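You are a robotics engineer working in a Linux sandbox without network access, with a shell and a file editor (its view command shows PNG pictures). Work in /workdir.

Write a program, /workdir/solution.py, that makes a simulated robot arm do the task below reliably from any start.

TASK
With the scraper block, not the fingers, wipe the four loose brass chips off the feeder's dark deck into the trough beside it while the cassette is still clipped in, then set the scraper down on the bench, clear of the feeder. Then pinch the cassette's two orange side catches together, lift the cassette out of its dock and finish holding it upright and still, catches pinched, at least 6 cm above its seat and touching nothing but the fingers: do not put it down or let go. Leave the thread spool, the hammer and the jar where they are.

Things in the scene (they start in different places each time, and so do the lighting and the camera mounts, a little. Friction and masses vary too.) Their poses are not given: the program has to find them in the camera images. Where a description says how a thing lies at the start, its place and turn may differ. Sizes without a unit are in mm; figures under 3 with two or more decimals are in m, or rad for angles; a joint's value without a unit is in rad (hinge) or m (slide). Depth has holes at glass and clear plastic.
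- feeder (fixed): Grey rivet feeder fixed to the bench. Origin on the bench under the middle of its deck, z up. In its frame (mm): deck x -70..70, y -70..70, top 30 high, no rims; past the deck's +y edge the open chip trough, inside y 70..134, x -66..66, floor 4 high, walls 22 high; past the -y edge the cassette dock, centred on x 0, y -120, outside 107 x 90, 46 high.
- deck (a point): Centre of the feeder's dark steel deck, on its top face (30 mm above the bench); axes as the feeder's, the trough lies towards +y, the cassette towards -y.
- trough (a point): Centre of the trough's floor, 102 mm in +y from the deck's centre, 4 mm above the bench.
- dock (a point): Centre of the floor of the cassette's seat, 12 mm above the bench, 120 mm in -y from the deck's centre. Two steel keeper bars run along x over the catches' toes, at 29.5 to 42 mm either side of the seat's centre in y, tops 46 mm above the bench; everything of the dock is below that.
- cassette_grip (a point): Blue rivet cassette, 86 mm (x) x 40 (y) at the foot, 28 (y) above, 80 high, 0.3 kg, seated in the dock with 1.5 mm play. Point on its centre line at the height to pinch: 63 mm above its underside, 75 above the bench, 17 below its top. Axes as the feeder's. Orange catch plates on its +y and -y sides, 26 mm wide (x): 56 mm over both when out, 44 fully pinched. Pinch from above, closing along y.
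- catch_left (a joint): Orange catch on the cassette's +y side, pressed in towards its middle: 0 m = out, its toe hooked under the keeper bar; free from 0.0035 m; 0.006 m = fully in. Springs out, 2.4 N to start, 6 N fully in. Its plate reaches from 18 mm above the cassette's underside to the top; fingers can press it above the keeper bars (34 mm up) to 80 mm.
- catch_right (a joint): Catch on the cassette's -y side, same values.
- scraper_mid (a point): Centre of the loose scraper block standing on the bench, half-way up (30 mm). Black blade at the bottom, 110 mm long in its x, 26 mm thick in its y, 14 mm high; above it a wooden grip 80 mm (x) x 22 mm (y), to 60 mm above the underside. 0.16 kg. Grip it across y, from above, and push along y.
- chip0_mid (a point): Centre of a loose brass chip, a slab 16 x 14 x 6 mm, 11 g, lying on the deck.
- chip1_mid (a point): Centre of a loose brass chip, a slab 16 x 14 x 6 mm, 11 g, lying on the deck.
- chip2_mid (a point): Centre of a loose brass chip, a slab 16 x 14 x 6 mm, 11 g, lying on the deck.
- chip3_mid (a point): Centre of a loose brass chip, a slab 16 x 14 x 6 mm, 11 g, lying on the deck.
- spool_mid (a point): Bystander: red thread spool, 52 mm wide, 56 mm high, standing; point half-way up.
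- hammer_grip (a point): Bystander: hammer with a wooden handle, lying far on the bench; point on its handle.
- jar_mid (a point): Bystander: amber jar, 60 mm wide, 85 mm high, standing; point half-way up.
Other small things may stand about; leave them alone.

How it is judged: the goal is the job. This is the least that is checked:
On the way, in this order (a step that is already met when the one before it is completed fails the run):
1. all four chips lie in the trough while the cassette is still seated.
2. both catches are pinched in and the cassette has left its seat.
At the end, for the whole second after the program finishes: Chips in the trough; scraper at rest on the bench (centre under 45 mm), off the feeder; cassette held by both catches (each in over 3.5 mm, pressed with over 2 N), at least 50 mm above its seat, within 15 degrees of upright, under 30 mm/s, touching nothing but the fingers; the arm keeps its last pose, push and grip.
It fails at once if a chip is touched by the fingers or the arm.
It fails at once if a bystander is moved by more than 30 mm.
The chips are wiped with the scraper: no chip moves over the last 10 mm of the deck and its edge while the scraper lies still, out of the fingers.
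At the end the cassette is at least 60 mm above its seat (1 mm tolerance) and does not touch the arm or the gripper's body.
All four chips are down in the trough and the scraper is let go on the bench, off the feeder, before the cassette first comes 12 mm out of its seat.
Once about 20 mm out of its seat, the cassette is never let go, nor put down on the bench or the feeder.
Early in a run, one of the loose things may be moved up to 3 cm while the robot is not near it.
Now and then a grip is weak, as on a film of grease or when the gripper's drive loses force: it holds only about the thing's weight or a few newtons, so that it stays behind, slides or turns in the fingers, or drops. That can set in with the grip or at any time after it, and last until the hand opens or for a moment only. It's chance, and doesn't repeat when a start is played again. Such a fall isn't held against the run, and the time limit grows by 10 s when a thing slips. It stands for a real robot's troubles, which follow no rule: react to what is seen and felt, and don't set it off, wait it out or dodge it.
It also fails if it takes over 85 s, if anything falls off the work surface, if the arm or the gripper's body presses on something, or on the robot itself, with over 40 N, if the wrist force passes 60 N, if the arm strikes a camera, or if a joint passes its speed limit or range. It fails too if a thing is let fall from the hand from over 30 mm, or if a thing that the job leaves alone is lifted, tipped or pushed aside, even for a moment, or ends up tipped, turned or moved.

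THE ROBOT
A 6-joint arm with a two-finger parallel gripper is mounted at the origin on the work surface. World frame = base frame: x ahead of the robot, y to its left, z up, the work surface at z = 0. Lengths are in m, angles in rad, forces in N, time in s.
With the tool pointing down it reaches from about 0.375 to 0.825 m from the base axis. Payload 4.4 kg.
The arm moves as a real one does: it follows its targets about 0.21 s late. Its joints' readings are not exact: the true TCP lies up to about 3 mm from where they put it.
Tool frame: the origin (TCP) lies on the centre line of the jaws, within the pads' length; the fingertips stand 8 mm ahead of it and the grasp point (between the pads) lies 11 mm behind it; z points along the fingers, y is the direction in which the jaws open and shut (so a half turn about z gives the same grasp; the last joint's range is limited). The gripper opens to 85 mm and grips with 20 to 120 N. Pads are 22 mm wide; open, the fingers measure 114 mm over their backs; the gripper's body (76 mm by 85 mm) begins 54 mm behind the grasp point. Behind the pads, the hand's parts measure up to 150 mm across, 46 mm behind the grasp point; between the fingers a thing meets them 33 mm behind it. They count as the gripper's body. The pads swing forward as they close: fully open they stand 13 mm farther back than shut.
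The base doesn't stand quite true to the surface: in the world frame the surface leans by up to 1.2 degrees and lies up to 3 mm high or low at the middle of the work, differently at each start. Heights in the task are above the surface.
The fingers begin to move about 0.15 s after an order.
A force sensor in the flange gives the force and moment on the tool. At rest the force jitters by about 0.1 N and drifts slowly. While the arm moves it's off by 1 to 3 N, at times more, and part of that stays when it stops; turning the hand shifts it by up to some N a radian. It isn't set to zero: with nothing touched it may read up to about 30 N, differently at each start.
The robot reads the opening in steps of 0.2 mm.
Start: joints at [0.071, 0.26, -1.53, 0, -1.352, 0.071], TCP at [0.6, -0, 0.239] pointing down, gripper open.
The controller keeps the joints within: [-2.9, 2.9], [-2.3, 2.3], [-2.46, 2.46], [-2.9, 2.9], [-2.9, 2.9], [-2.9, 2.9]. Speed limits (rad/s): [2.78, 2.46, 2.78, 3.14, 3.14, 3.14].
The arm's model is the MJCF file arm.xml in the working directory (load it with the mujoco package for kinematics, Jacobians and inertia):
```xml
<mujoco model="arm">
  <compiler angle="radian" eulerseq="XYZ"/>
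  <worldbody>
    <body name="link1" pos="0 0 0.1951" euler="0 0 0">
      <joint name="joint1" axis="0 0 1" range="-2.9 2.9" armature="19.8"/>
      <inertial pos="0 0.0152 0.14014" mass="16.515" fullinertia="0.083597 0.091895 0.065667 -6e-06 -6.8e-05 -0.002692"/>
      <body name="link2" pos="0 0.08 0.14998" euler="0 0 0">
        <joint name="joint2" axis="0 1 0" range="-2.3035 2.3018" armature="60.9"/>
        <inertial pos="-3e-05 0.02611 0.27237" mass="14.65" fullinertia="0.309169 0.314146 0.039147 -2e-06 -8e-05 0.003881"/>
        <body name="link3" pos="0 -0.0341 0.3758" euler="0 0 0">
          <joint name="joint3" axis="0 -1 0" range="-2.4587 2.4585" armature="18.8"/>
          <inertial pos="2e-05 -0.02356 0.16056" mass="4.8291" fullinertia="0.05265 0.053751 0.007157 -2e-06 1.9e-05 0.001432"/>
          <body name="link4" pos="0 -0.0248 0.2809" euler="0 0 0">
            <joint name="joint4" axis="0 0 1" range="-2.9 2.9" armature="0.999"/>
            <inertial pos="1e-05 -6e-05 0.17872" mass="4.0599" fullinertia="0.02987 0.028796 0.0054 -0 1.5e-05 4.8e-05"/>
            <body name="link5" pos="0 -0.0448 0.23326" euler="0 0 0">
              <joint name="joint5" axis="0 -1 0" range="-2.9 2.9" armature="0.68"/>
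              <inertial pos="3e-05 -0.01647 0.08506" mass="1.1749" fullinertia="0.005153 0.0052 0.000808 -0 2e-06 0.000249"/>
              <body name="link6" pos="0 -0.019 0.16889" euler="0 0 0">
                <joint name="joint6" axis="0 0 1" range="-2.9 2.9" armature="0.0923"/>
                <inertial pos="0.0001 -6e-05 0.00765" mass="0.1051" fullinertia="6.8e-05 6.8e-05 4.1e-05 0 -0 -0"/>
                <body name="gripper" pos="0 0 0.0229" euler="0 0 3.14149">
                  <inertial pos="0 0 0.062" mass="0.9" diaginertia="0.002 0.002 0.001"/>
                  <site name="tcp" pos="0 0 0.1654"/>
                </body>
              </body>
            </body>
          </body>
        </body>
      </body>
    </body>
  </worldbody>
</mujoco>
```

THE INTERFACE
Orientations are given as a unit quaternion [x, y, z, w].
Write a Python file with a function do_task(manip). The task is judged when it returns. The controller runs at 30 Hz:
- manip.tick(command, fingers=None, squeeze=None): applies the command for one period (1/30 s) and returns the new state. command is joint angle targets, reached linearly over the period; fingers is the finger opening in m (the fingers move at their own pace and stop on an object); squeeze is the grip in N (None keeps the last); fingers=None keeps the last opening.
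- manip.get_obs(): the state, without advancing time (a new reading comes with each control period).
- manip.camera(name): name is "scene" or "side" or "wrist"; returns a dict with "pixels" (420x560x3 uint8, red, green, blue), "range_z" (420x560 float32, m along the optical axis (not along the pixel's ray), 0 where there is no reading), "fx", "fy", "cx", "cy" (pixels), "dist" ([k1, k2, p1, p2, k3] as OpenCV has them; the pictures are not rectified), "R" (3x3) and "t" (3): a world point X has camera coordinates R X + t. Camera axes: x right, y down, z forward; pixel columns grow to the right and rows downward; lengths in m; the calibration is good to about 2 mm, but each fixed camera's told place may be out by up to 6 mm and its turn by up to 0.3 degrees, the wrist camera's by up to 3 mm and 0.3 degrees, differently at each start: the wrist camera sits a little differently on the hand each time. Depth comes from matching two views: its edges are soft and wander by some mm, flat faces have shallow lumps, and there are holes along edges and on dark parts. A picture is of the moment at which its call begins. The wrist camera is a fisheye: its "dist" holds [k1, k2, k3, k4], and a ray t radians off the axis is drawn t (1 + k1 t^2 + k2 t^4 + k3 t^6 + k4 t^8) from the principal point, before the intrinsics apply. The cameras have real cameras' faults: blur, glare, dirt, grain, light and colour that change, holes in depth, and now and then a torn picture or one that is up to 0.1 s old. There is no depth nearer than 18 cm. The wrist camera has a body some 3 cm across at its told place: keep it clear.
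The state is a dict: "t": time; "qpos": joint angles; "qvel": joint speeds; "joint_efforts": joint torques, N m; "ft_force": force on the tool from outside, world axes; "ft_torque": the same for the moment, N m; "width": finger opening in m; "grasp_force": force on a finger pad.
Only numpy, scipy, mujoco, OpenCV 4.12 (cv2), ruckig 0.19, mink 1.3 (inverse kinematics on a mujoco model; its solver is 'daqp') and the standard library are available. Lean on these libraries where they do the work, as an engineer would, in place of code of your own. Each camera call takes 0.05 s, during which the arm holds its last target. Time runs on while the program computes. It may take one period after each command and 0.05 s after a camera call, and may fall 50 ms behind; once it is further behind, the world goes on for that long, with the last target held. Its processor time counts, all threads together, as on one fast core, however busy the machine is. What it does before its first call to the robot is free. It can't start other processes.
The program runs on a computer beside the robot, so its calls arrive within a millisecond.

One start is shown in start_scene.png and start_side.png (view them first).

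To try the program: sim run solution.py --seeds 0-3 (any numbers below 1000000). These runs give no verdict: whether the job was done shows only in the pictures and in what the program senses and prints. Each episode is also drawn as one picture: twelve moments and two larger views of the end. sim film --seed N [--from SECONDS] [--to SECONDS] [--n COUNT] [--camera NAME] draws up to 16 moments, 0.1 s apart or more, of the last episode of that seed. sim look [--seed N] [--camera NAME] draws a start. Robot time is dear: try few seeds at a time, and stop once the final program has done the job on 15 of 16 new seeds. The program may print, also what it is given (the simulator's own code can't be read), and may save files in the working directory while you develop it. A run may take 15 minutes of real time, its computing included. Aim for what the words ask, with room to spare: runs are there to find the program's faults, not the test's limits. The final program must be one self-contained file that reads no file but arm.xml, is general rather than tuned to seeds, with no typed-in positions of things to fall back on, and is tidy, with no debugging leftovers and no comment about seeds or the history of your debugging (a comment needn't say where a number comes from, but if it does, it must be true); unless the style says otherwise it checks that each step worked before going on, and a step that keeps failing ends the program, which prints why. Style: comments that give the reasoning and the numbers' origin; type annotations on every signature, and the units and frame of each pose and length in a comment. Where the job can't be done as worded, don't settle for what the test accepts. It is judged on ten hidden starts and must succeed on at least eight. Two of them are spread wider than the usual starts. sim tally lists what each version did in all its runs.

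View /workdir/start_scene.png

View /workdir/start_side.png

```bash
cd /workdir; ls -la; cat arm.xml; sim --help; sim run --help; sim look --help; sim film --help; nproc; python -V
```

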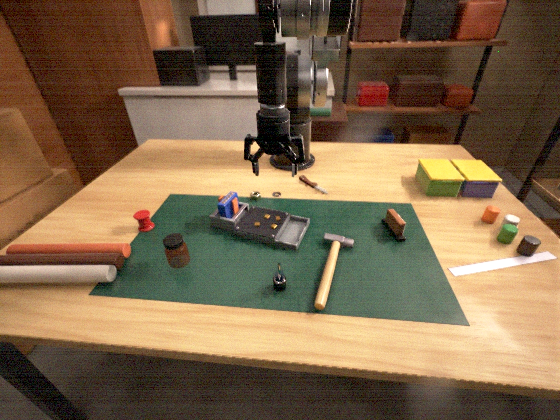

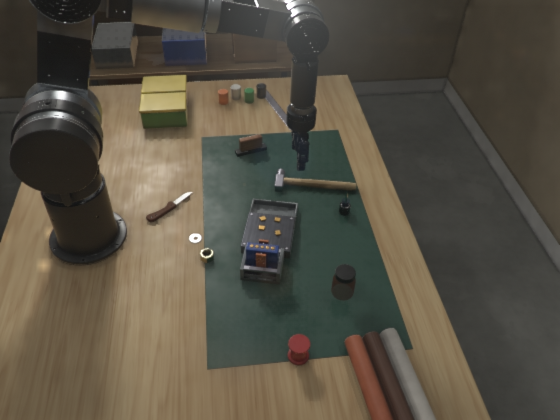

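```text
total 704
drwxr-xr-x  3 agent agent   4096 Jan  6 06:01 .
drwxr-xr-x 23 root  root    4096 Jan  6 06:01 ..
-rw-r--r--  1 agent agent   2074 Jan  1  1970 arm.xml
drwxr-xr-x  2 agent agent   4096 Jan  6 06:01 pics
-rw-r--r--  1 agent agent 477800 Jan  1  1970 start_scene.png
-rw-r--r--  1 agent agent 222973 Jan  1  1970 start_side.png
<mujoco model="arm">
  <compiler angle="radian" eulerseq="XYZ"/>
  <worldbody>
    <body name="link1" pos="0 0 0.1951" euler="0 0 0">
      <joint name="joint1" axis="0 0 1" range="-2.9 2.9" armature="19.8"/>
      <inertial pos="0 0.0152 0.14014" mass="16.515" fullinertia="0.083597 0.091895 0.065667 -6e-06 -6.8e-05 -0.002692"/>
      <body name="link2" pos="0 0.08 0.14998" euler="0 0 0">
        <joint name="joint2" axis="0 1 0" range="-2.3035 2.3018" armature="60.9"/>
        <inertial pos="-3e-05 0.02611 0.27237" mass="14.65" fullinertia="0.309169 0.314146 0.039147 -2e-06 -8e-05 0.003881"/>
        <body name="link3" pos="0 -0.0341 0.3758" euler="0 0 0">
          <joint name="joint3" axis="0 -1 0" range="-2.4587 2.4585" armature="18.8"/>
          <inertial pos="2e-05 -0.02356 0.16056" mass="4.8291" fullinertia="0.05265 0.053751 0.007157 -2e-06 1.9e-05 0.001432"/>
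          <body name="link4" pos="0 -0.0248 0.2809" euler="0 0 0">
            <joint name="joint4" axis="0 0 1" range="-2.9 2.9" armature="0.999"/>
            <inertial pos="1e-05 -6e-05 0.17872" mass="4.0599" fullinertia="0.02987 0.028796 0.0054 -0 1.5e-05 4.8e-05"/>
            <body name="link5" pos="0 -0.0448 0.23326" euler="0 0 0">
              <joint name="joint5" axis="0 -1 0" range="-2.9 2.9" armature="0.68"/>
              <inertial pos="3e-05 -0.01647 0.08506" mass="1.1749" fullinertia="0.005153 0.0052 0.000808 -0 2e-06 0.000249"/>
              <body name="link6" pos="0 -0.019 0.16889" euler="0 0 0">
                <joint name="joint6" axis="0 0 1" range="-2.9 2.9" armature="0.0923"/>
                <inertial pos="0.0001 -6e-05 0.00765" mass="0.1051" fullinertia="6.8e-05 6.8e-05 4.1e-05 0 -0 -0"/>
                <body name="gripper" pos="0 0 0.0229" euler="0 0 3.14149">
                  <inertial pos="0 0 0.062" mass="0.9" diaginertia="0.002 0.002 0.001"/>
                  <site name="tcp" pos="0 0 0.1654"/>
                </body>
              </body>
            </body>
          </body>
        </body>
      </body>
    </body>
  </worldbody>
</mujoco>usage: sim [-h] {run,look,film,tally} ...

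positional arguments:
  {run,look,film,tally}

options:
  -h, --help            show this help message and exit
usage: sim run [-h] [--seeds SEEDS] [--film] program

positional arguments:
  program

options:
  -h, --help     show this help message and exit
  --seeds SEEDS
  --film
usage: sim look [-h] [--seed SEED] [--camera CAMERA]

options:
  -h, --help       show this help message and exit
  --seed SEED
  --camera CAMERA
usage: sim film [-h] [--seed SEED] [--from START] [--to STOP] [--n N]
                [--camera CAMERA]

options:
  -h, --help       show this help message and exit
  --seed SEED
  --from START
  --to STOP
  --n N
  --camera CAMERA
4
Python 3.13.15
```

```bash
cd /workdir; for s in 1 2 3; do sim look --seed $s; done; sim look --seed 1 --camera wrist; ls -la pics; sim tally
```

```text
picture: /workdir/pics/look_1.png
picture: /workdir/pics/look_2.png
picture: /workdir/pics/look_3.png
picture: /workdir/pics/look_4.png
total 760
drwxr-xr-x 2 agent agent   4096 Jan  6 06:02 .
drwxr-xr-x 3 agent agent   4096 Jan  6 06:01 ..
-rw-r--r-- 1 agent agent 253882 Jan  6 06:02 look_1.png
-rw-r--r-- 1 agent agent 246600 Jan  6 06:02 look_2.png
-rw-r--r-- 1 agent agent 245125 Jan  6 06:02 look_3.png
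-rw-r--r-- 1 agent agent  18223 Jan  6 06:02 look_4.png
no runs yet
```

View /workdir/pics/look_1.png

View /workdir/pics/look_2.png

View /workdir/pics/look_3.png

View /workdir/pics/look_4.png

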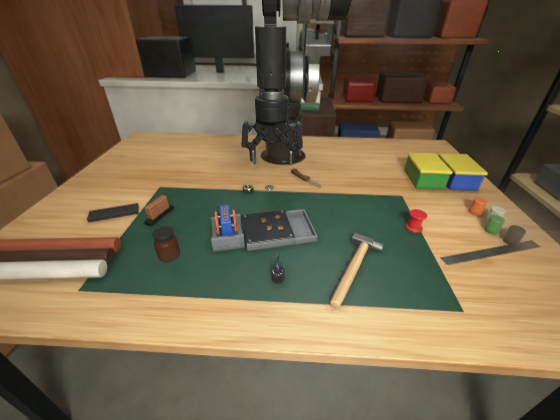

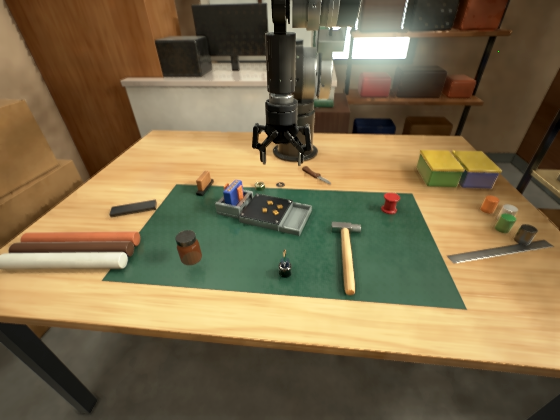

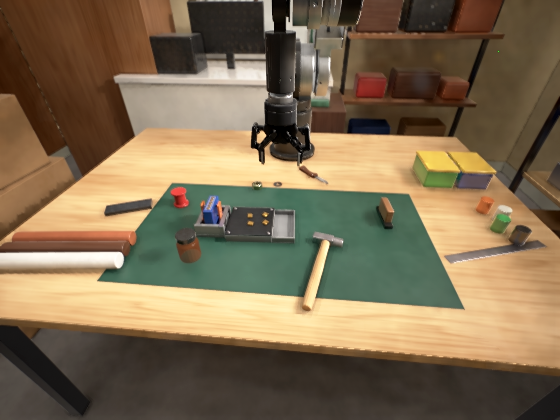

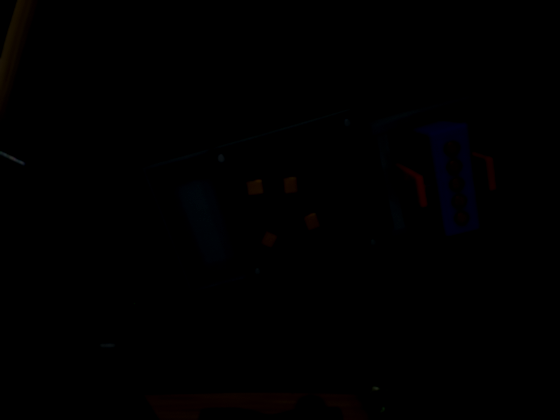

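```bash
cd /workdir; mkdir -p data; cat > probe.py <<'E'
import numpy as np, pickle, time, os
def do_task(m):
    out=[]
    o=m.get_obs(); q=np.array(o['qpos']); print(o)
    for k in range(4):
        for n in ('scene','side','wrist'):
            t=m.get_obs()['t']
            c=m.camera(n); out.append((n,t,m.get_obs(),c))
        for i in range(8): m.tick(q)
    for n,t,o,c in out[:3]:
        print(n,{k:v for k,v in c.items() if k not in('pixels','range_z')})
    i=len([f for f in os.listdir('data') if f.startswith('p')])
    pickle.dump(out,open(f'data/p{i}_{os.getpid()}_{int(time.time()*1000)%100000}.pkl','wb'))
E
time sim run probe.py --seeds 1-2; ls data pics
```

```text
seed 1: ran (3.09 s, 0.12 s of it while the program computed)
  peaks (forces smoothed over 0.04 s; joint_speed as a share of its limit): {'wrist_N': 0.04, 'joint_speed': 0.0}
  printed:
    {'t': 0.0, 'qpos': array([ 7.12053336e-02,  2.60502419e-01, -1.53044866e+00,  6.86866760e-05,
           -1.35170052e+00,  7.13054638e-02]), 'qvel': array([-1.98003560e-04, -4.42103017e-06, -9.38150003e-04,  6.66919761e-05,
            7.45248482e-04,  6.71779037e-04]), 'joint_efforts': array([-3.28802025e-01, -5.53615690e+01,  3.61904426e+01, -1.30171193e+00,
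            5.87049637e-02,  3.76108230e-03]), 'ft_force': array([ 0.9784484 , -7.05772667, -3.09516625]), 'ft_torque': array([-0.01413439,  0.04940608, -0.10538836]), 'grasp_force': 0.0, 'width': 0.085338}
    scene {'fx': 287.7, 'fy': 287.7, 'cx': 279.5, 'cy': 209.5, 'dist': array([-0.0076,  0.0103,  0.    ,  0.    ,  0.    ]), 'R': array([[-0.061221  ,  0.99809165,  0.00806548],
           [ 0.56272227,  0.04118804, -0.82561928],
           [-0.82437591, -0.04600661, -0.56416997]]), 't': array([ 0.01493354, -0.25823818,  1.36175553])}
    side {'fx': 530.4833333333333, 'fy': 530.0283333333334, 'cx': 279.55833333333334, 'cy': 204.99666666666664, 'dist': array([0., 0., 0., 0., 0.]), 'R': array([[ 0.98522331, -0.16720825, -0.03710019],
           [-0.14238393, -0.67919712, -0.72001256],
           [ 0.0951937 ,  0.71465563, -0.69296861]]), 't': array([-0.54487758,  0.13442748,  1.53143512])}
    wrist {'fx': 370.475, 'fy': 371.40833333333336, 'cx': 279.5, 'cy': 209.5, 'dist': array([ 0.36997,  1.08953, -2.08584,  0.91086]), 'R': array([[ 6.93069086e-04, -9.99999723e-01, -2.70107179e-04],
           [-9.49579926e-01, -7.42809829e-04,  3.13524181e-01],
           [-3.13524295e-01,  3.91944374e-05, -9.49580178e-01]]), 't': array([-0.00101777,  0.52821859,  0.56695791])}
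seed 2: ran (2.97 s)
  peaks (forces smoothed over 0.04 s; joint_speed as a share of its limit): {'wrist_N': 0.01, 'joint_speed': 0.0}
  printed:
    {'t': 0.0, 'qpos': array([ 7.12238933e-02,  2.60514814e-01, -1.53043791e+00,  8.11461745e-05,
           -1.35170816e+00,  7.13144688e-02]), 'qvel': array([-0.00021627, -0.00027946,  0.00035556,  0.00012448,  0.00011451,
           -0.00054034]), 'joint_efforts': array([-6.86164276e-01, -5.67549539e+01,  3.59504323e+01, -1.34028380e+00,
           -1.28662005e-02, -2.84499590e-03]), 'ft_force': array([ -0.29399009,  -2.50189483, -10.34097291]), 'ft_torque': array([ 1.77963417e-01, -1.68720222e-02,  9.37931242e-05]), 'grasp_force': 0.0, 'width': 0.085338}
    scene {'fx': 287.7, 'fy': 287.7, 'cx': 279.5, 'cy': 209.5, 'dist': array([-0.0076,  0.0103,  0.    ,  0.    ,  0.    ]), 'R': array([[-0.11205716,  0.99368871, -0.00509403],
           [ 0.59236832,  0.06268307, -0.80322513],
           [-0.79783643, -0.09302467, -0.5956538 ]]), 't': array([ 0.06915609, -0.28228215,  1.3774889 ])}
    side {'fx': 530.4833333333333, 'fy': 530.0283333333334, 'cx': 279.55833333333334, 'cy': 204.99666666666664, 'dist': array([0., 0., 0., 0., 0.]), 'R': array([[ 0.9877012 , -0.15590001,  0.01189675],
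           [-0.09942599, -0.68498717, -0.7217389 ],
           [ 0.12066822,  0.71167953, -0.69206316]]), 't': array([-0.56509832,  0.10196521,  1.53051979])}
    wrist {'fx': 370.475, 'fy': 371.40833333333336, 'cx': 279.5, 'cy': 209.5, 'dist': array([ 0.36997,  1.08953, -2.08584,  0.91086]), 'R': array([[ 6.96403083e-04, -9.99999721e-01, -2.71734958e-04],
           [-9.49578611e-01, -7.46486241e-04,  3.13528156e-01],
           [-3.13528271e-01,  3.96917300e-05, -9.49578866e-01]]), 't': array([-0.0010163 ,  0.52822139,  0.56695475])}
seed 1 drawn, picture: /workdir/pics/film_2_1.png
seed 2 drawn, picture: /workdir/pics/film_2_2.png
2 run
data:
p0_1175_93625.pkl
p1_1176_94841.pkl

pics:
film_2_1.png
film_2_2.png
look_1.png
look_2.png
look_3.png
look_4.png

real	0m43.965s
user	0m0.029s
sys	0m0.020s
```

```bash
cd /workdir; cat > v.py <<'E'
import pickle,glob,numpy as np,cv2
for i,f in enumerate(sorted(glob.glob('data/p*.pkl'))):
    d=pickle.load(open(f,'rb'))
    w=[x for x in d if x[0]=='wrist']
    print([(round(x[1],2),x[3]['pixels'].mean()) for x in w])
    def dep(c,a,b):
        z=c['range_z']; im=cv2.applyColorMap(np.clip((z-a)/(b-a)*255,0,255).astype(np.uint8),cv2.COLORMAP_TURBO); im[z==0]=0; return im
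    r1=np.hstack([w[0][3]['pixels'][...,::-1],w[3][3]['pixels'][...,::-1],dep(w[3][3],.25,.45)])
    r2=np.hstack([d[1][3]['pixels'][...,::-1],dep(d[1][3],1.2,1.9),dep(d[0][3],.6,1.2)])
    cv2.imwrite(f'v{i}.png',np.vstack([r1,r2]))
    for x in d[:3]: c=x[3]; print(x[0],-c['R'].T@c['t'])
E
python v.py
```

View /workdir/v0.png

View /workdir/v1.png

```text
[(0.1, np.float64(86.03404195011338)), (0.52, np.float64(86.0326459750567)), (0.93, np.float64(86.02897675736962)), (1.35, np.float64(86.02073129251701))]
scene [1.27397527 0.07711513 0.59412266]
side [ 0.38360117 -1.10749358  1.13953146]
wrist [ 6.79344783e-01 -6.44489984e-04  3.72755692e-01]
[(0.23, np.float64(0.29751275510204084)), (0.64, np.float64(0.29725056689342405)), (1.06, np.float64(0.2956972789115646)), (1.48, np.float64(0.2989951814058957))]
scene [1.26882907 0.05838104 0.55493471]
side [ 0.41018342 -1.094254    1.13781088]
wrist [ 6.79341557e-01 -6.47623392e-04  3.72762415e-01]
```

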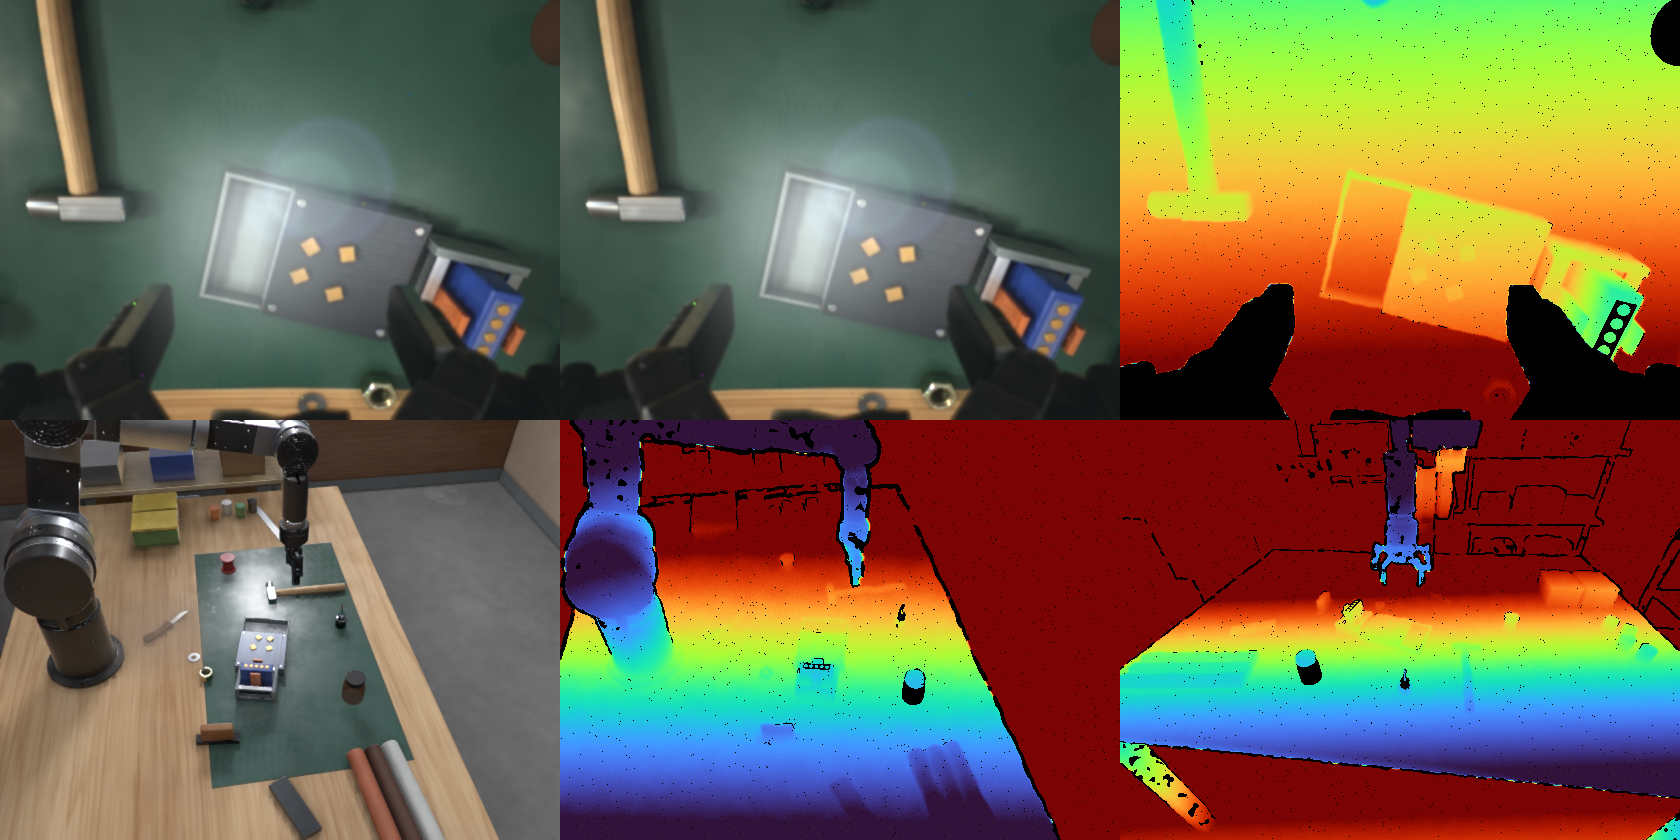

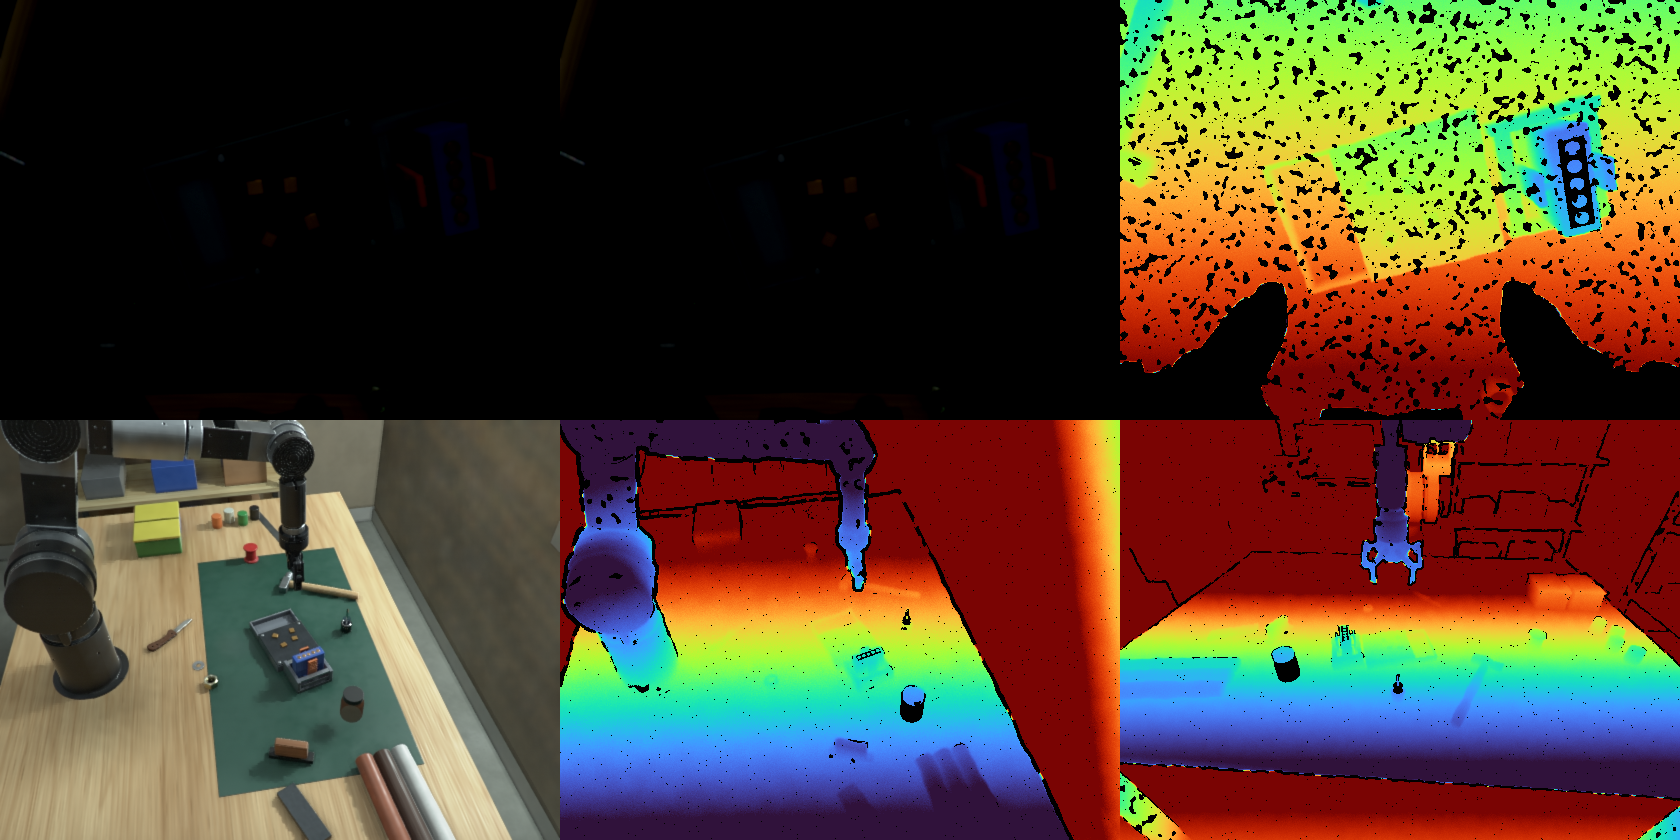

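```bash
cd /workdir; cat > lib.py <<'E'
import numpy as np,cv2
def rays(c):
    u,v=np.meshgrid(np.arange(560.),np.arange(420.))
    x=(u-c['cx'])/c['fx'];y=(v-c['cy'])/c['fy']
    if len(c['dist'])==4:
        k=c['dist'];t=np.linspace(0,1.0,2000);r=t*(1+k[0]*t**2+k[1]*t**4+k[2]*t**6+k[3]*t**8)
        n=np.argmax(np.diff(r)<=0) or len(r)
        rd=np.hypot(x,y);th=np.interp(rd,r[:n],t[:n]);s=np.tan(th)/np.maximum(rd,1e-9)
        return np.dstack([x*s,y*s,np.ones_like(x)])
    K=np.array([[c['fx'],0,c['cx']],[0,c['fy'],c['cy']],[0,0,1]])
    p=cv2.undistortPoints(np.dstack([u,v]).reshape(-1,1,2),K,c['dist']).reshape(420,560,2)
    return np.dstack([p,np.ones_like(x)])
def cloud(c):
    P=(rays(c)*c['range_z'][...,None]-c['t'])@c['R']
    return P,c['range_z']>0
def plane(P):
    P=P[(abs(P[:,2])<.025)&(P[:,0]>.25)&(P[:,0]<.9)&(abs(P[:,1])<.45)]
    A=np.c_[P[:,0]-.6,P[:,1],np.ones(len(P))];m=np.ones(len(P),bool)
    for th in(.01,.005,.003,.002,.002):
        w=np.linalg.lstsq(A[m],P[m,2],rcond=None)[0];r=P[:,2]-A@w;m=abs(r)<th
    return w,r[m].std()
def hmap(P,x0,x1,y0,y1,res,lo=-.005,hi=.1):
    H=np.full((int((x1-x0)/res),int((y1-y0)/res)),-1.)
    i=((x1-P[:,0])/res).astype(int);j=((y1-P[:,1])/res).astype(int)
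    m=(i>=0)&(j>=0)&(i<H.shape[0])&(j<H.shape[1])&(P[:,2]<.15)
    np.maximum.at(H,(i[m],j[m]),P[m,2])
    im=cv2.applyColorMap(np.clip((H-lo)/(hi-lo)*255,0,255).astype(np.uint8),cv2.COLORMAP_TURBO);im[H==-1]=0
    return im
E
cat > v.py <<'E'
import pickle,glob
from lib import *
for i,f in enumerate(sorted(glob.glob('data/p*.pkl'))):
    d=pickle.load(open(f,'rb'));ims=[]
    for n,t,o,c in d[:3]:
        P,m=cloud(c);P=P[m];w,s=plane(P);print(n,w,s)
        P[:,2]-=np.c_[P[:,0]-.6,P[:,1],np.ones(len(P))]@w
        if n=='wrist': ims.append(hmap(P,.42,.72,-.225,.225,.001)[:,:450]);wi=cv2.resize(ims.pop(),None,fx=2,fy=2,interpolation=0)
        else: ims.append(cv2.resize(hmap(P,.25,.95,-.45,.45,.005),(450,350),interpolation=0))
    cv2.imwrite(f'v{i}.png',np.vstack([np.hstack(ims),cv2.resize(wi,(900,600))]))
    for k in range(3):
        a=d[k][3]['range_z'];b=d[k+3][3]['range_z'];m=(a>0)&(b>0)&(a<1.6);print('temporal',np.median(abs(a-b)[m]),((a>0)!=(b>0)).mean(),(a==0).mean())
E
python v.py
```

View /workdir/v0.png

View /workdir/v1.png

```text
scene [ 0.00212562  0.01913411 -0.00277559] 0.0009955549847223701
side [0.00902943 0.01626158 0.0014842 ] 0.0011219601626699994
wrist [ 0.00140455  0.00801086 -0.0017598 ] 0.0007694044534972014
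temporal 0.0017898083 0.03281462585034014 0.042525510204081636
temporal 0.0028306246 0.030119047619047618 0.038622448979591835
temporal 0.00077176094 0.010255102040816326 0.13376700680272108
scene [-0.01763436  0.00172706 -0.0033454 ] 0.000989636367998105
side [-0.01901151 -0.0024254  -0.00335169] 0.0011240210933626254
wrist [-0.02019495 -0.00321656 -0.00073256] 0.0007650278135997885
temporal 0.0017040372 0.03320578231292517 0.04329081632653061
temporal 0.0027405024 0.03225765306122449 0.041539115646258506
temporal 0.0007672012 0.193796768707483 0.2404421768707483
```

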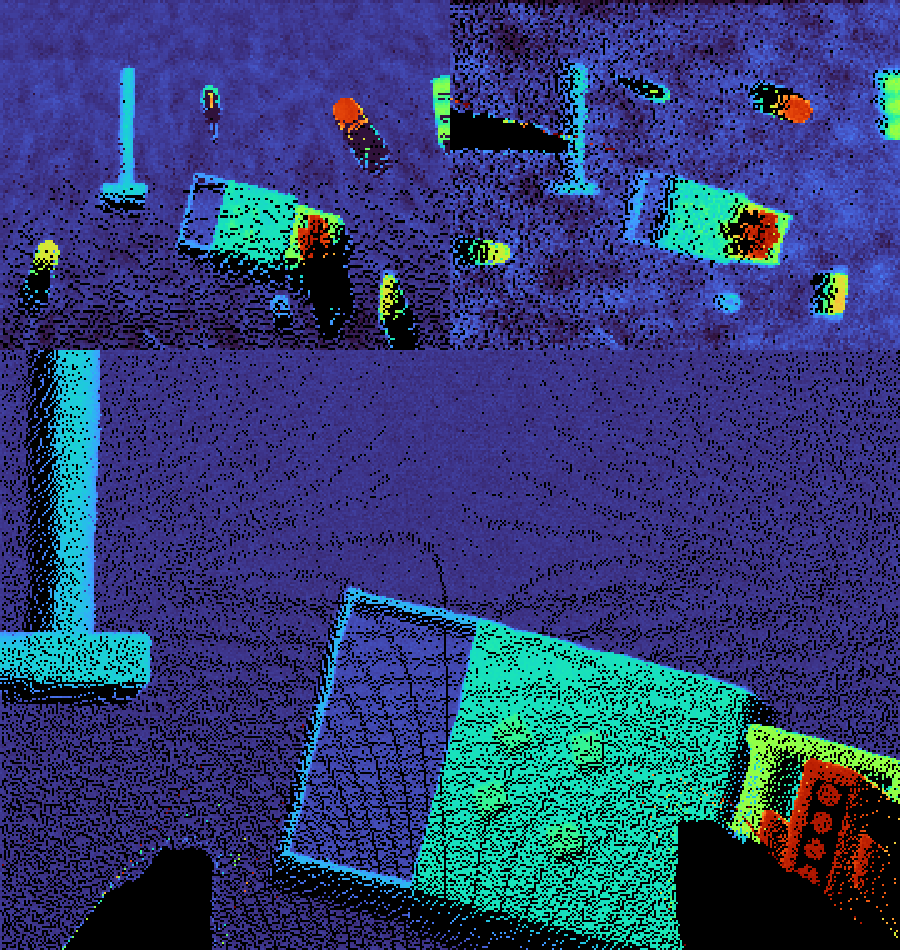

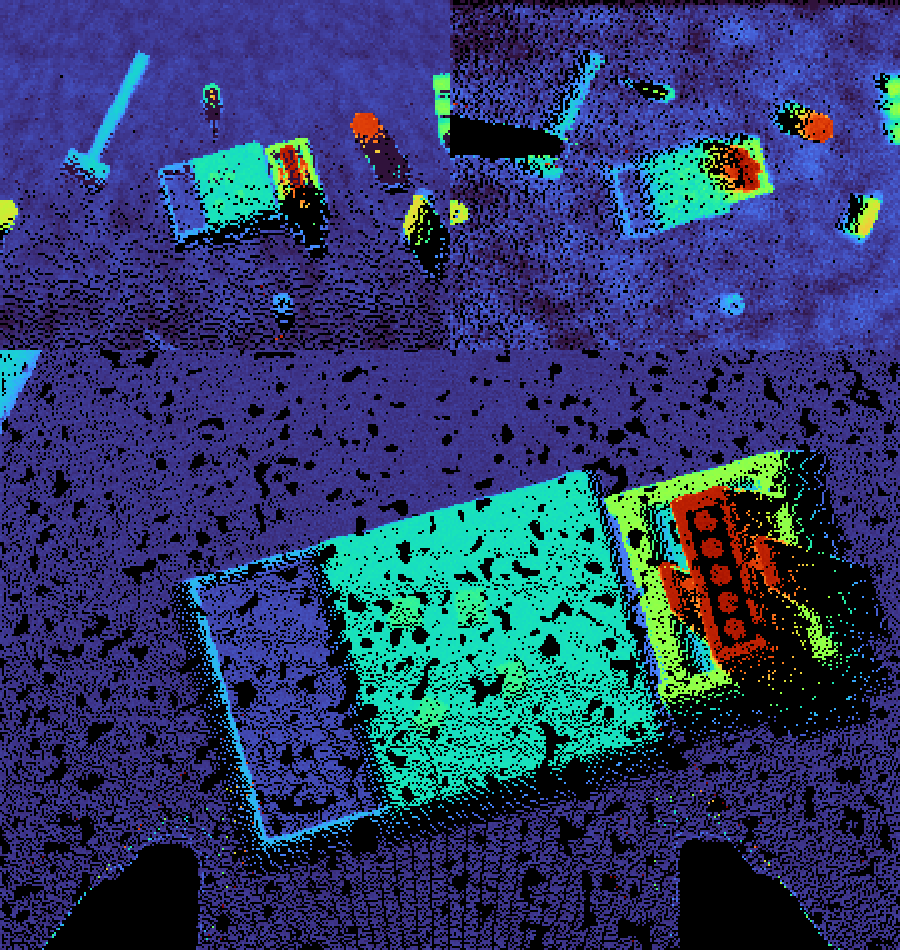

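```bash
cd /workdir; cat > rec.py <<'E'
"""Development wrapper: records everything the program senses."""
import pickle, numpy as np
class Rec:
    def __init__(s,m):
        s.m=m; s.log=[]; s.pics=[]; o=m.get_obs(); s.name='%05d'%(int(abs(o['ft_force'][1])*1e6)%100000); print('log',s.name)
    def get_obs(s): return s.m.get_obs()
    def tick(s,q,fingers=None,squeeze=None):
        o=s.m.tick(q,fingers=fingers,squeeze=squeeze); s.log.append((np.array(q),fingers,squeeze,o)); return o
    def camera(s,n):
        o=s.m.get_obs(); c=s.m.camera(n); s.pics.append((n,o['t'],o,c)); return c
    def save(s): pickle.dump((s.log,s.pics),open(f'/workdir/data/r{s.name}.pkl','wb'))
E
cat > probe.py <<'E'
import sys; sys.path.insert(0,'/workdir')
import numpy as np, mujoco, mink
from rec import Rec
from scipy.spatial.transform import Rotation as Rot
M=mujoco.MjModel.from_xml_path('arm.xml'); C=mink.Configuration(M); T=mink.FrameTask('tcp','site',1,1)
def ik(q,p,yaw):
    C.update(q); R=Rot.from_euler('z',yaw).as_matrix()@R0
    T.set_target(mink.SE3.from_rotation_and_translation(mink.SO3.from_matrix(R),np.array(p)))
    for i in range(3): C.integrate_inplace(mink.solve_ik(C,[T],1.,'daqp',1e-8),1.)
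    return C.q.copy()
def do_task(m):
    global R0
    m=Rec(m); q=m.get_obs()['qpos']; C.update(q); X=C.get_transform_frame_to_world('tcp','site'); print(X.as_matrix().round(3))
    R0=X.rotation().as_matrix(); a=np.r_[X.translation(),0]
    for n in('scene','side','wrist'): m.camera(n)
    for b,d,f in(([.56,-.05,.2,.4],1.0,0.0),([.56,-.05,.2,.4-np.pi],2.2,None),([.56,-.12,.17,0],2.2,.085)):
        b=np.array(b);N=int(d*30)
        for i in range(1,N+1):
            s=i/N;s=s*s*(3-2*s);x=a+(b-a)*s;q=ik(q,x[:3],x[3]);m.tick(q,fingers=f)
        a=b
        for i in range(20):m.tick(q)
        m.camera('wrist');m.camera('wrist')
    m.save()
E
time sim run probe.py --seeds 4-5
```

```text
seed 4: ran (9.56 s, 0.41 s of it while the program computed)
  peaks (forces smoothed over 0.04 s; joint_speed as a share of its limit): {'wrist_N': 0.54, 'joint_speed': 0.67}
  printed:
    log 76627
    [[ 1.    -0.    -0.001  0.6  ]
     [-0.    -1.     0.    -0.   ]
     [-0.001 -0.    -1.     0.239]
     [ 0.     0.     0.     1.   ]]
seed 5: ran (9.5 s, 0.35 s of it while the program computed)
  peaks (forces smoothed over 0.04 s; joint_speed as a share of its limit): {'wrist_N': 0.53, 'joint_speed': 0.67}
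  printed:
    log 77845
    [[ 1.     0.    -0.001  0.6  ]
     [ 0.    -1.    -0.    -0.   ]
     [-0.001  0.    -1.     0.239]
     [ 0.     0.     0.     1.   ]]
seed 4 drawn, picture: /workdir/pics/film_4_4.png
seed 5 drawn, picture: /workdir/pics/film_4_5.png
2 run

real	0m43.840s
user	0m0.046s
sys	0m0.048s
```

```bash
cd /workdir; cat > v.py <<'E'
import pickle,glob
from lib import *
np.set_printoptions(precision=4,suppress=True,linewidth=170)
rows=[]
for f in ('76627','77845'):
    log,pics=pickle.load(open(f'data/r{f}.pkl','rb'));ims=[]
    for n,t,o,c in pics[3::2]:
        P,m=cloud(c);P=P[m];w,s=plane(P);print(n,w,s)
        P[:,2]-=np.c_[P[:,0]-.6,P[:,1],np.ones(len(P))]@w
        ims.append(np.vstack([c['pixels'][...,::-1],hmap(P,.42,.72,-.24,.18,.00075)[:400,:560]]))
    cv2.imwrite(f'v{f}.png',np.hstack(ims))
    if f=='76627':
      for q,fi,sq,o in log[:56:2]+log[100:140:3]+log[-24::3]: print(round(o['t'],2),(q-o['qpos']),o['ft_force'].round(2),o['ft_torque'].round(2),o['width'],o['grasp_force'])
E
python v.py; python -c "import matplotlib"
```

View /workdir/v76627.png

View /workdir/v77845.png

```text
wrist [-0.0156 -0.0069  0.0011] 0.0007364054685607129
wrist [-0.0114 -0.0073  0.0013] 0.000728240190592233
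wrist [-0.0167 -0.0053  0.0009] 0.0006982371298661688
0.53 [-0.0003 -0.0003 -0.0006  0.      0.0003 -0.0016] [-8.65 -0.91 -2.4 ] [-0.01  0.24 -0.05] 0.085338 0.0
0.59 [-0.0022 -0.0023 -0.0048  0.      0.0026 -0.0134] [-9.19 -0.53 -2.82] [-0.01  0.24 -0.05] 0.085338 0.0
0.66 [-0.0058 -0.0059 -0.0128 -0.      0.0069 -0.0346] [-8.84 -1.11 -3.04] [-0.    0.24 -0.05] 0.083952 0.0
0.72 [-0.0109 -0.0109 -0.0236 -0.0001  0.0127 -0.0565] [-8.78 -0.73 -2.66] [-0.01  0.22 -0.05] 0.07543799999999999 0.0
0.79 [-0.0163 -0.0166 -0.0344 -0.0001  0.0192 -0.079 ] [-7.76 -0.38 -1.56] [ 0.02  0.21 -0.05] 0.06633 0.0
0.86 [-0.0203 -0.0214 -0.0418 -0.0002  0.022  -0.0996] [-7.42  0.36 -2.13] [ 0.03  0.2  -0.05] 0.056628 0.0
0.93 [-0.0233 -0.0245 -0.0463 -0.0002  0.0252 -0.117 ] [-7.32  0.38 -2.9 ] [ 0.02  0.21 -0.06] 0.046529999999999995 0.0
0.99 [-0.0255 -0.0259 -0.0492 -0.0003  0.0276 -0.13  ] [-8.4  -0.95 -2.93] [ 0.03  0.2  -0.06] 0.036233999999999995 0.0
1.06 [-0.027  -0.026  -0.0508 -0.0003  0.029  -0.1383] [-7.35  0.03 -1.87] [ 0.01  0.2  -0.05] 0.025542 0.0
1.12 [-0.0276 -0.0251 -0.0509 -0.0003  0.0294 -0.1416] [-7.25 -0.18 -2.52] [ 0.    0.23 -0.06] 0.014849999999999999 0.0
1.19 [-0.0273 -0.0235 -0.0492 -0.0004  0.0289 -0.1398] [-8.04 -0.2  -2.61] [ 0.01  0.21 -0.06] 0.004554 0.0
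1.26 [-0.0261 -0.0214 -0.0458 -0.0004  0.0274 -0.1326] [-7.78 -0.44 -2.99] [ 0.01  0.22 -0.07] 0.0 0.0
1.32 [-0.0238 -0.0188 -0.0408 -0.0005  0.025  -0.1201] [-7.4  -1.01 -2.48] [-0.01  0.2  -0.06] 0.0 0.0
1.39 [-0.0205 -0.0157 -0.0342 -0.0005  0.0217 -0.1022] [-7.2  -0.34 -3.83] [-0.    0.22 -0.05] 0.0 0.0
1.46 [-0.0161 -0.0123 -0.0262 -0.0005  0.0174 -0.0788] [-6.56 -0.9  -2.91] [-0.03  0.23 -0.07] 0.0 0.0
1.52 [-0.0109 -0.0085 -0.0172 -0.0005  0.0124 -0.0516] [-7.72 -1.66 -3.39] [-0.03  0.22 -0.06] 0.0 0.0
1.59 [-0.0069 -0.0056 -0.0103 -0.0005  0.0085 -0.0311] [-7.83 -1.48 -2.82] [-0.02  0.24 -0.07] 0.0 0.0
1.66 [-0.0044 -0.0037 -0.006  -0.0005  0.0054 -0.0179] [-7.67 -1.74 -2.65] [-0.03  0.2  -0.06] 0.0 0.0
1.73 [-0.0028 -0.0027 -0.0038 -0.0005  0.0034 -0.0101] [-7.28 -1.92 -2.85] [-0.02  0.21 -0.06] 0.0 0.0
1.79 [-0.002  -0.0021 -0.0028 -0.0005  0.0022 -0.0057] [-6.79 -1.02 -2.63] [-0.03  0.21 -0.07] 0.0 0.0
1.86 [-0.0015 -0.0018 -0.0022 -0.0005  0.0014 -0.0031] [-7.17 -0.91 -2.57] [-0.02  0.21 -0.06] 0.0 0.0
1.93 [-0.0011 -0.0015 -0.0017 -0.0005  0.001  -0.0017] [-7.65 -1.17 -2.19] [-0.01  0.21 -0.07] 0.0 0.0
1.99 [-0.0008 -0.0012 -0.0012 -0.0005  0.0007 -0.0009] [-7.22 -0.93 -2.57] [-0.01  0.21 -0.06] 0.0 0.0
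2.06 [-0.0006 -0.0009 -0.0008 -0.0005  0.0004 -0.0005] [-7.35 -1.18 -2.38] [-0.02  0.22 -0.06] 0.0 0.0
2.12 [-0.0004 -0.0006 -0.0005 -0.0005  0.0003 -0.0003] [-7.58 -1.49 -2.6 ] [-0.    0.21 -0.07] 0.0 0.0
2.29 [-0.0001 -0.0001 -0.0002 -0.0005  0.0001  0.0021] [-7.79 -0.92 -2.67] [-0.01  0.22 -0.07] 0.0 0.0
2.36 [-0.0001 -0.     -0.0002 -0.0005  0.0001  0.0188] [-7.46 -1.   -2.38] [-0.01  0.22 -0.07] 0.0 0.0
2.42 [-0.0001 -0.     -0.0001 -0.0005  0.0001  0.0509] [-7.84 -0.79 -2.14] [-0.01  0.22 -0.07] 0.0 0.0
3.96 [ 0.0001 -0.0011 -0.0016  0.0008  0.0003  0.3624] [-7.3   3.12 -3.34] [0.1  0.2  0.08] 0.0 0.0
4.06 [ 0.0002 -0.0005 -0.0012  0.0006  0.0004  0.3253] [-6.67  4.05 -3.36] [0.1  0.19 0.07] 0.0 0.0
4.16 [ 0.0003 -0.0001 -0.0003  0.0005  0.0005  0.2808] [-6.69  2.32 -2.82] [0.09 0.19 0.08] 0.0 0.0
4.26 [ 0.0003 -0.0001 -0.0001  0.0004  0.0006  0.229 ] [-5.23  3.37 -3.73] [0.07 0.17 0.07] 0.0 0.0
4.36 [ 0.0004 -0.0001 -0.0001  0.0004  0.0006  0.1699] [-5.08  3.79 -2.88] [0.08 0.17 0.06] 0.0 0.0
4.46 [ 0.0004 -0.0001 -0.0001  0.0004  0.0006  0.1034] [-4.9   3.33 -3.15] [0.09 0.16 0.07] 0.0 0.0
4.56 [ 0.0004 -0.0001 -0.0001  0.0004  0.0007  0.0494] [-4.79  4.21 -3.24] [0.08 0.16 0.07] 0.0 0.0
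4.66 [ 0.0004 -0.0001 -0.0001  0.0004  0.0006  0.0219] [-3.7   3.51 -2.79] [0.07 0.17 0.06] 0.0 0.0
4.76 [ 0.0004 -0.0001 -0.0001  0.0004  0.0006  0.0094] [-4.12  3.42 -2.14] [0.08 0.15 0.07] 0.0 0.0
4.86 [ 0.0004 -0.0001 -0.0001  0.0004  0.0006  0.004 ] [-5.05  3.25 -1.85] [0.08 0.2  0.06] 0.0 0.0
4.96 [ 0.0004 -0.0001 -0.0001  0.0004 -0.0008  0.0018] [-4.52  3.81 -2.18] [0.08 0.14 0.07] 0.0 0.0
5.06 [ 0.0004 -0.0001 -0.0001  0.0004 -0.0008  0.0008] [-4.38  3.24 -2.63] [0.08 0.16 0.06] 0.0 0.0
5.26 [ 0.0003 -0.0001 -0.0001  0.0004 -0.0007 -0.0018] [-4.64  3.21 -2.53] [0.08 0.15 0.07] 0.0 0.0
5.36 [-0.001   0.0003 -0.0002  0.0004 -0.0002 -0.0302] [-4.54  4.03 -2.23] [0.09 0.15 0.07] 0.0 0.0
7.33 [-0.0073  0.0121  0.0049 -0.0002  0.0038 -0.1546] [-7.33  0.51 -1.76] [ 0.03  0.23 -0.04] 0.08494199999999999 0.0
7.42 [-0.0047  0.0106  0.0049 -0.0002  0.0027 -0.0941] [-8.7   0.14 -2.48] [ 0.02  0.25 -0.06] 0.08494199999999999 0.0
7.53 [-0.0026  0.0095  0.005  -0.0002  0.0018 -0.0449] [-8.29 -0.38 -2.19] [ 0.01  0.25 -0.04] 0.08494199999999999 0.0
7.62 [-0.0016  0.0087  0.0049 -0.0002  0.0012 -0.0199] [-8.12 -0.06 -2.55] [ 0.    0.23 -0.05] 0.08494199999999999 0.0
7.72 [-0.001   0.0067  0.0049 -0.0002  0.0007 -0.0085] [-8.2  -0.17 -2.41] [ 0.01  0.22 -0.06] 0.08494199999999999 0.0
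7.83 [-0.0006  0.0036  0.0049 -0.0002  0.0004 -0.0036] [-7.45 -0.78 -2.67] [-0.    0.21 -0.05] 0.08494199999999999 0.0
7.92 [-0.0003  0.0009  0.0049 -0.0002  0.0003 -0.0016] [-7.85  0.01 -2.58] [ 0.01  0.22 -0.05] 0.08494199999999999 0.0
8.03 [-0.0002 -0.0003  0.004  -0.0002  0.0002 -0.0007] [-8.34  0.03 -2.3 ] [ 0.02  0.22 -0.05] 0.08494199999999999 0.0
wrist [-0.0021  0.0134 -0.0033] 0.0007598051907142029
wrist [-0.0021  0.0143 -0.0033] 0.0007490006211176481
wrist [-0.0037  0.0142 -0.0034] 0.0007196170090945852
Traceback (most recent call last):
  File "<string>", line 1, in <module>
    import matplotlib
ModuleNotFoundError: No module named 'matplotlib'
```

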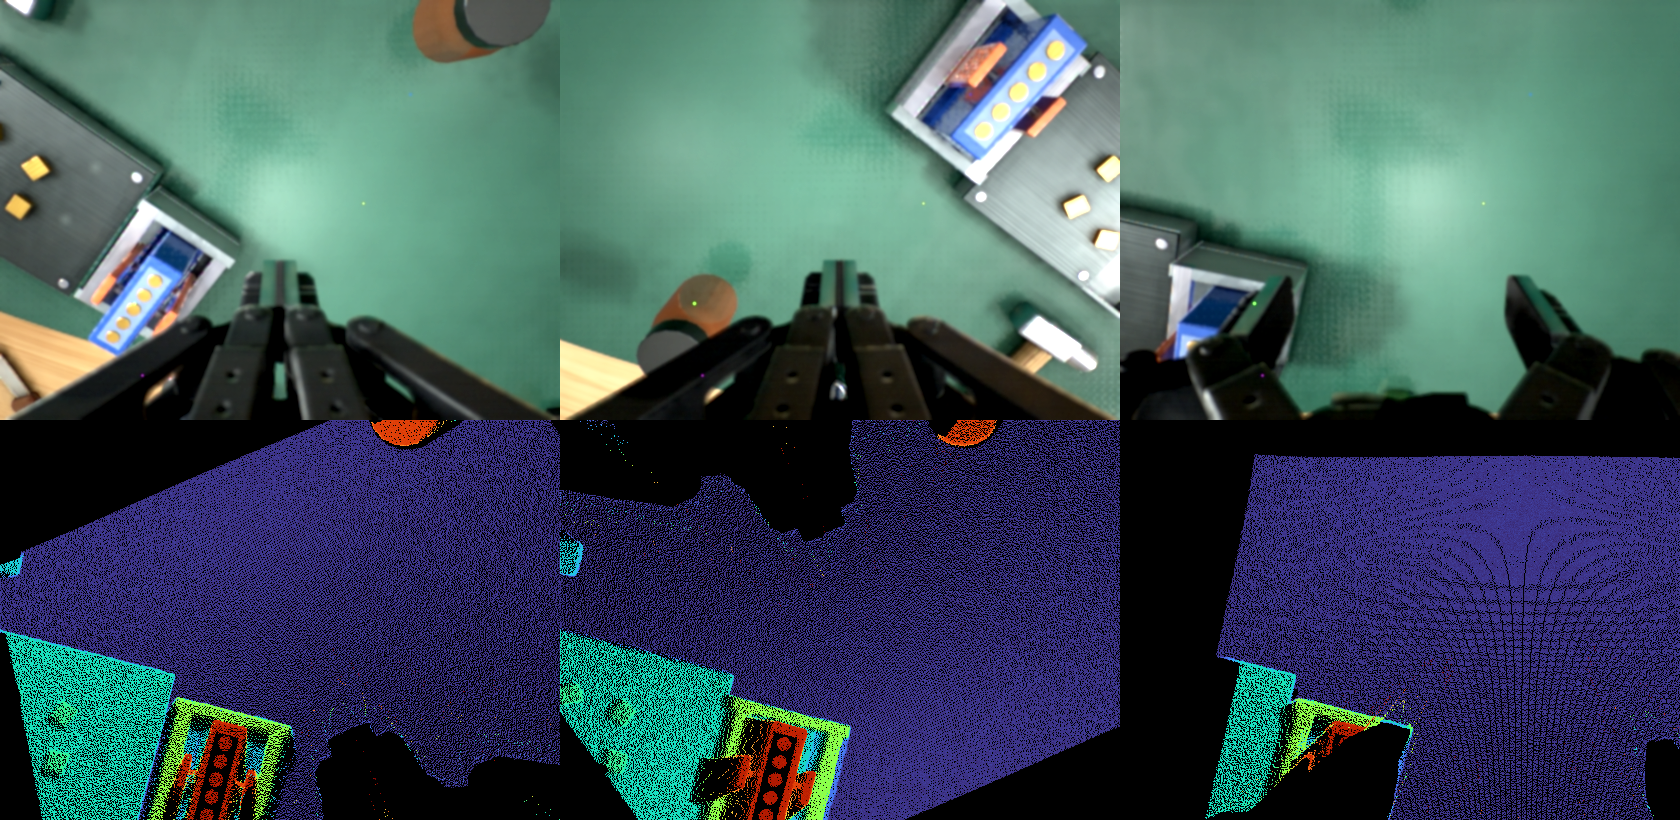

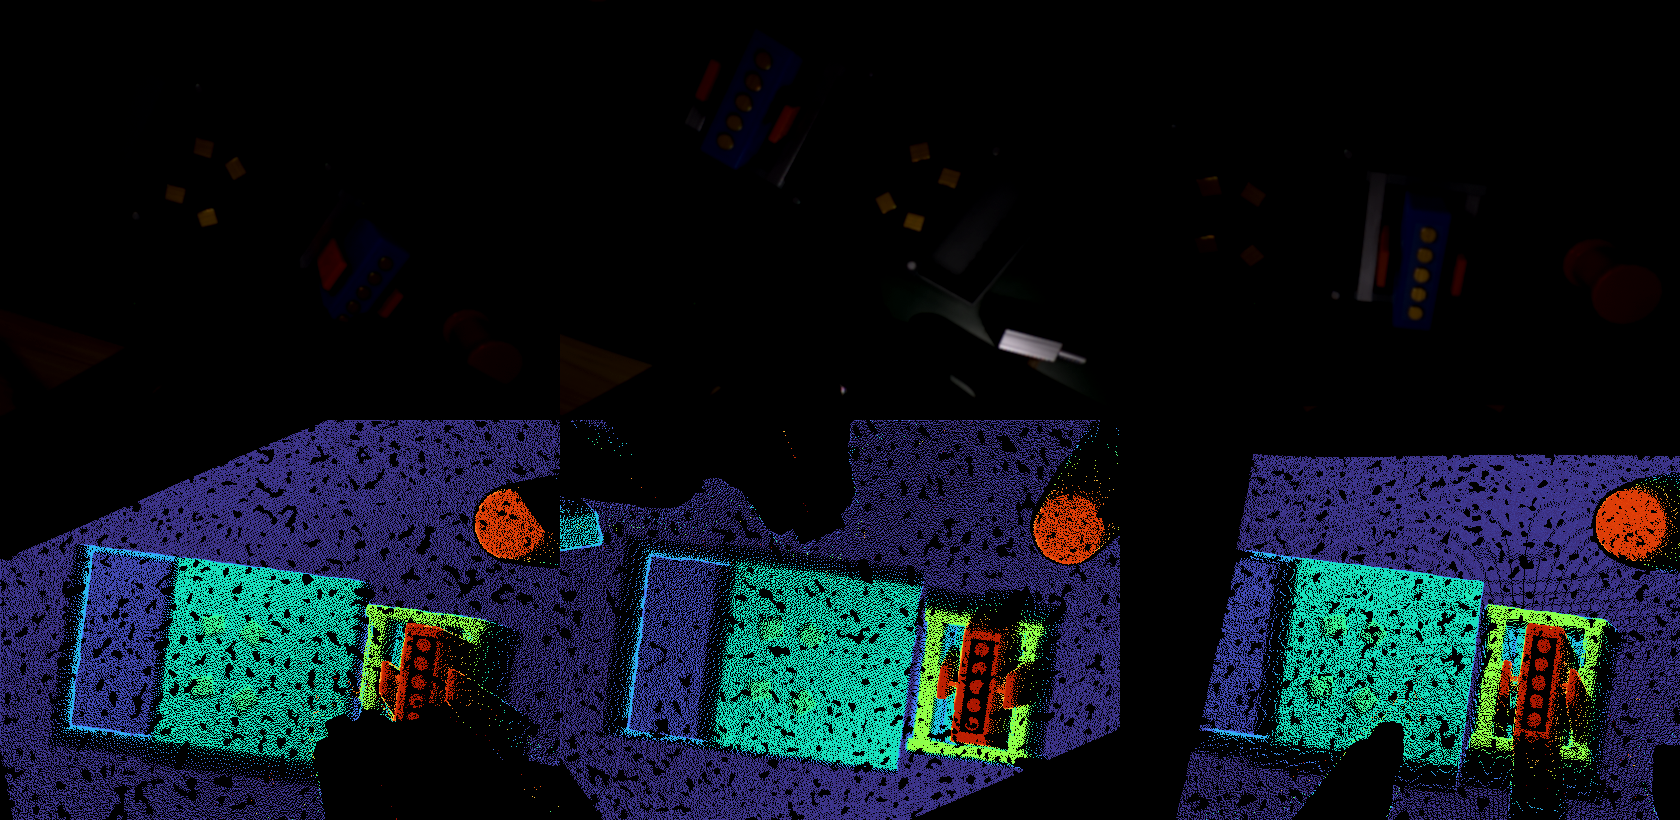

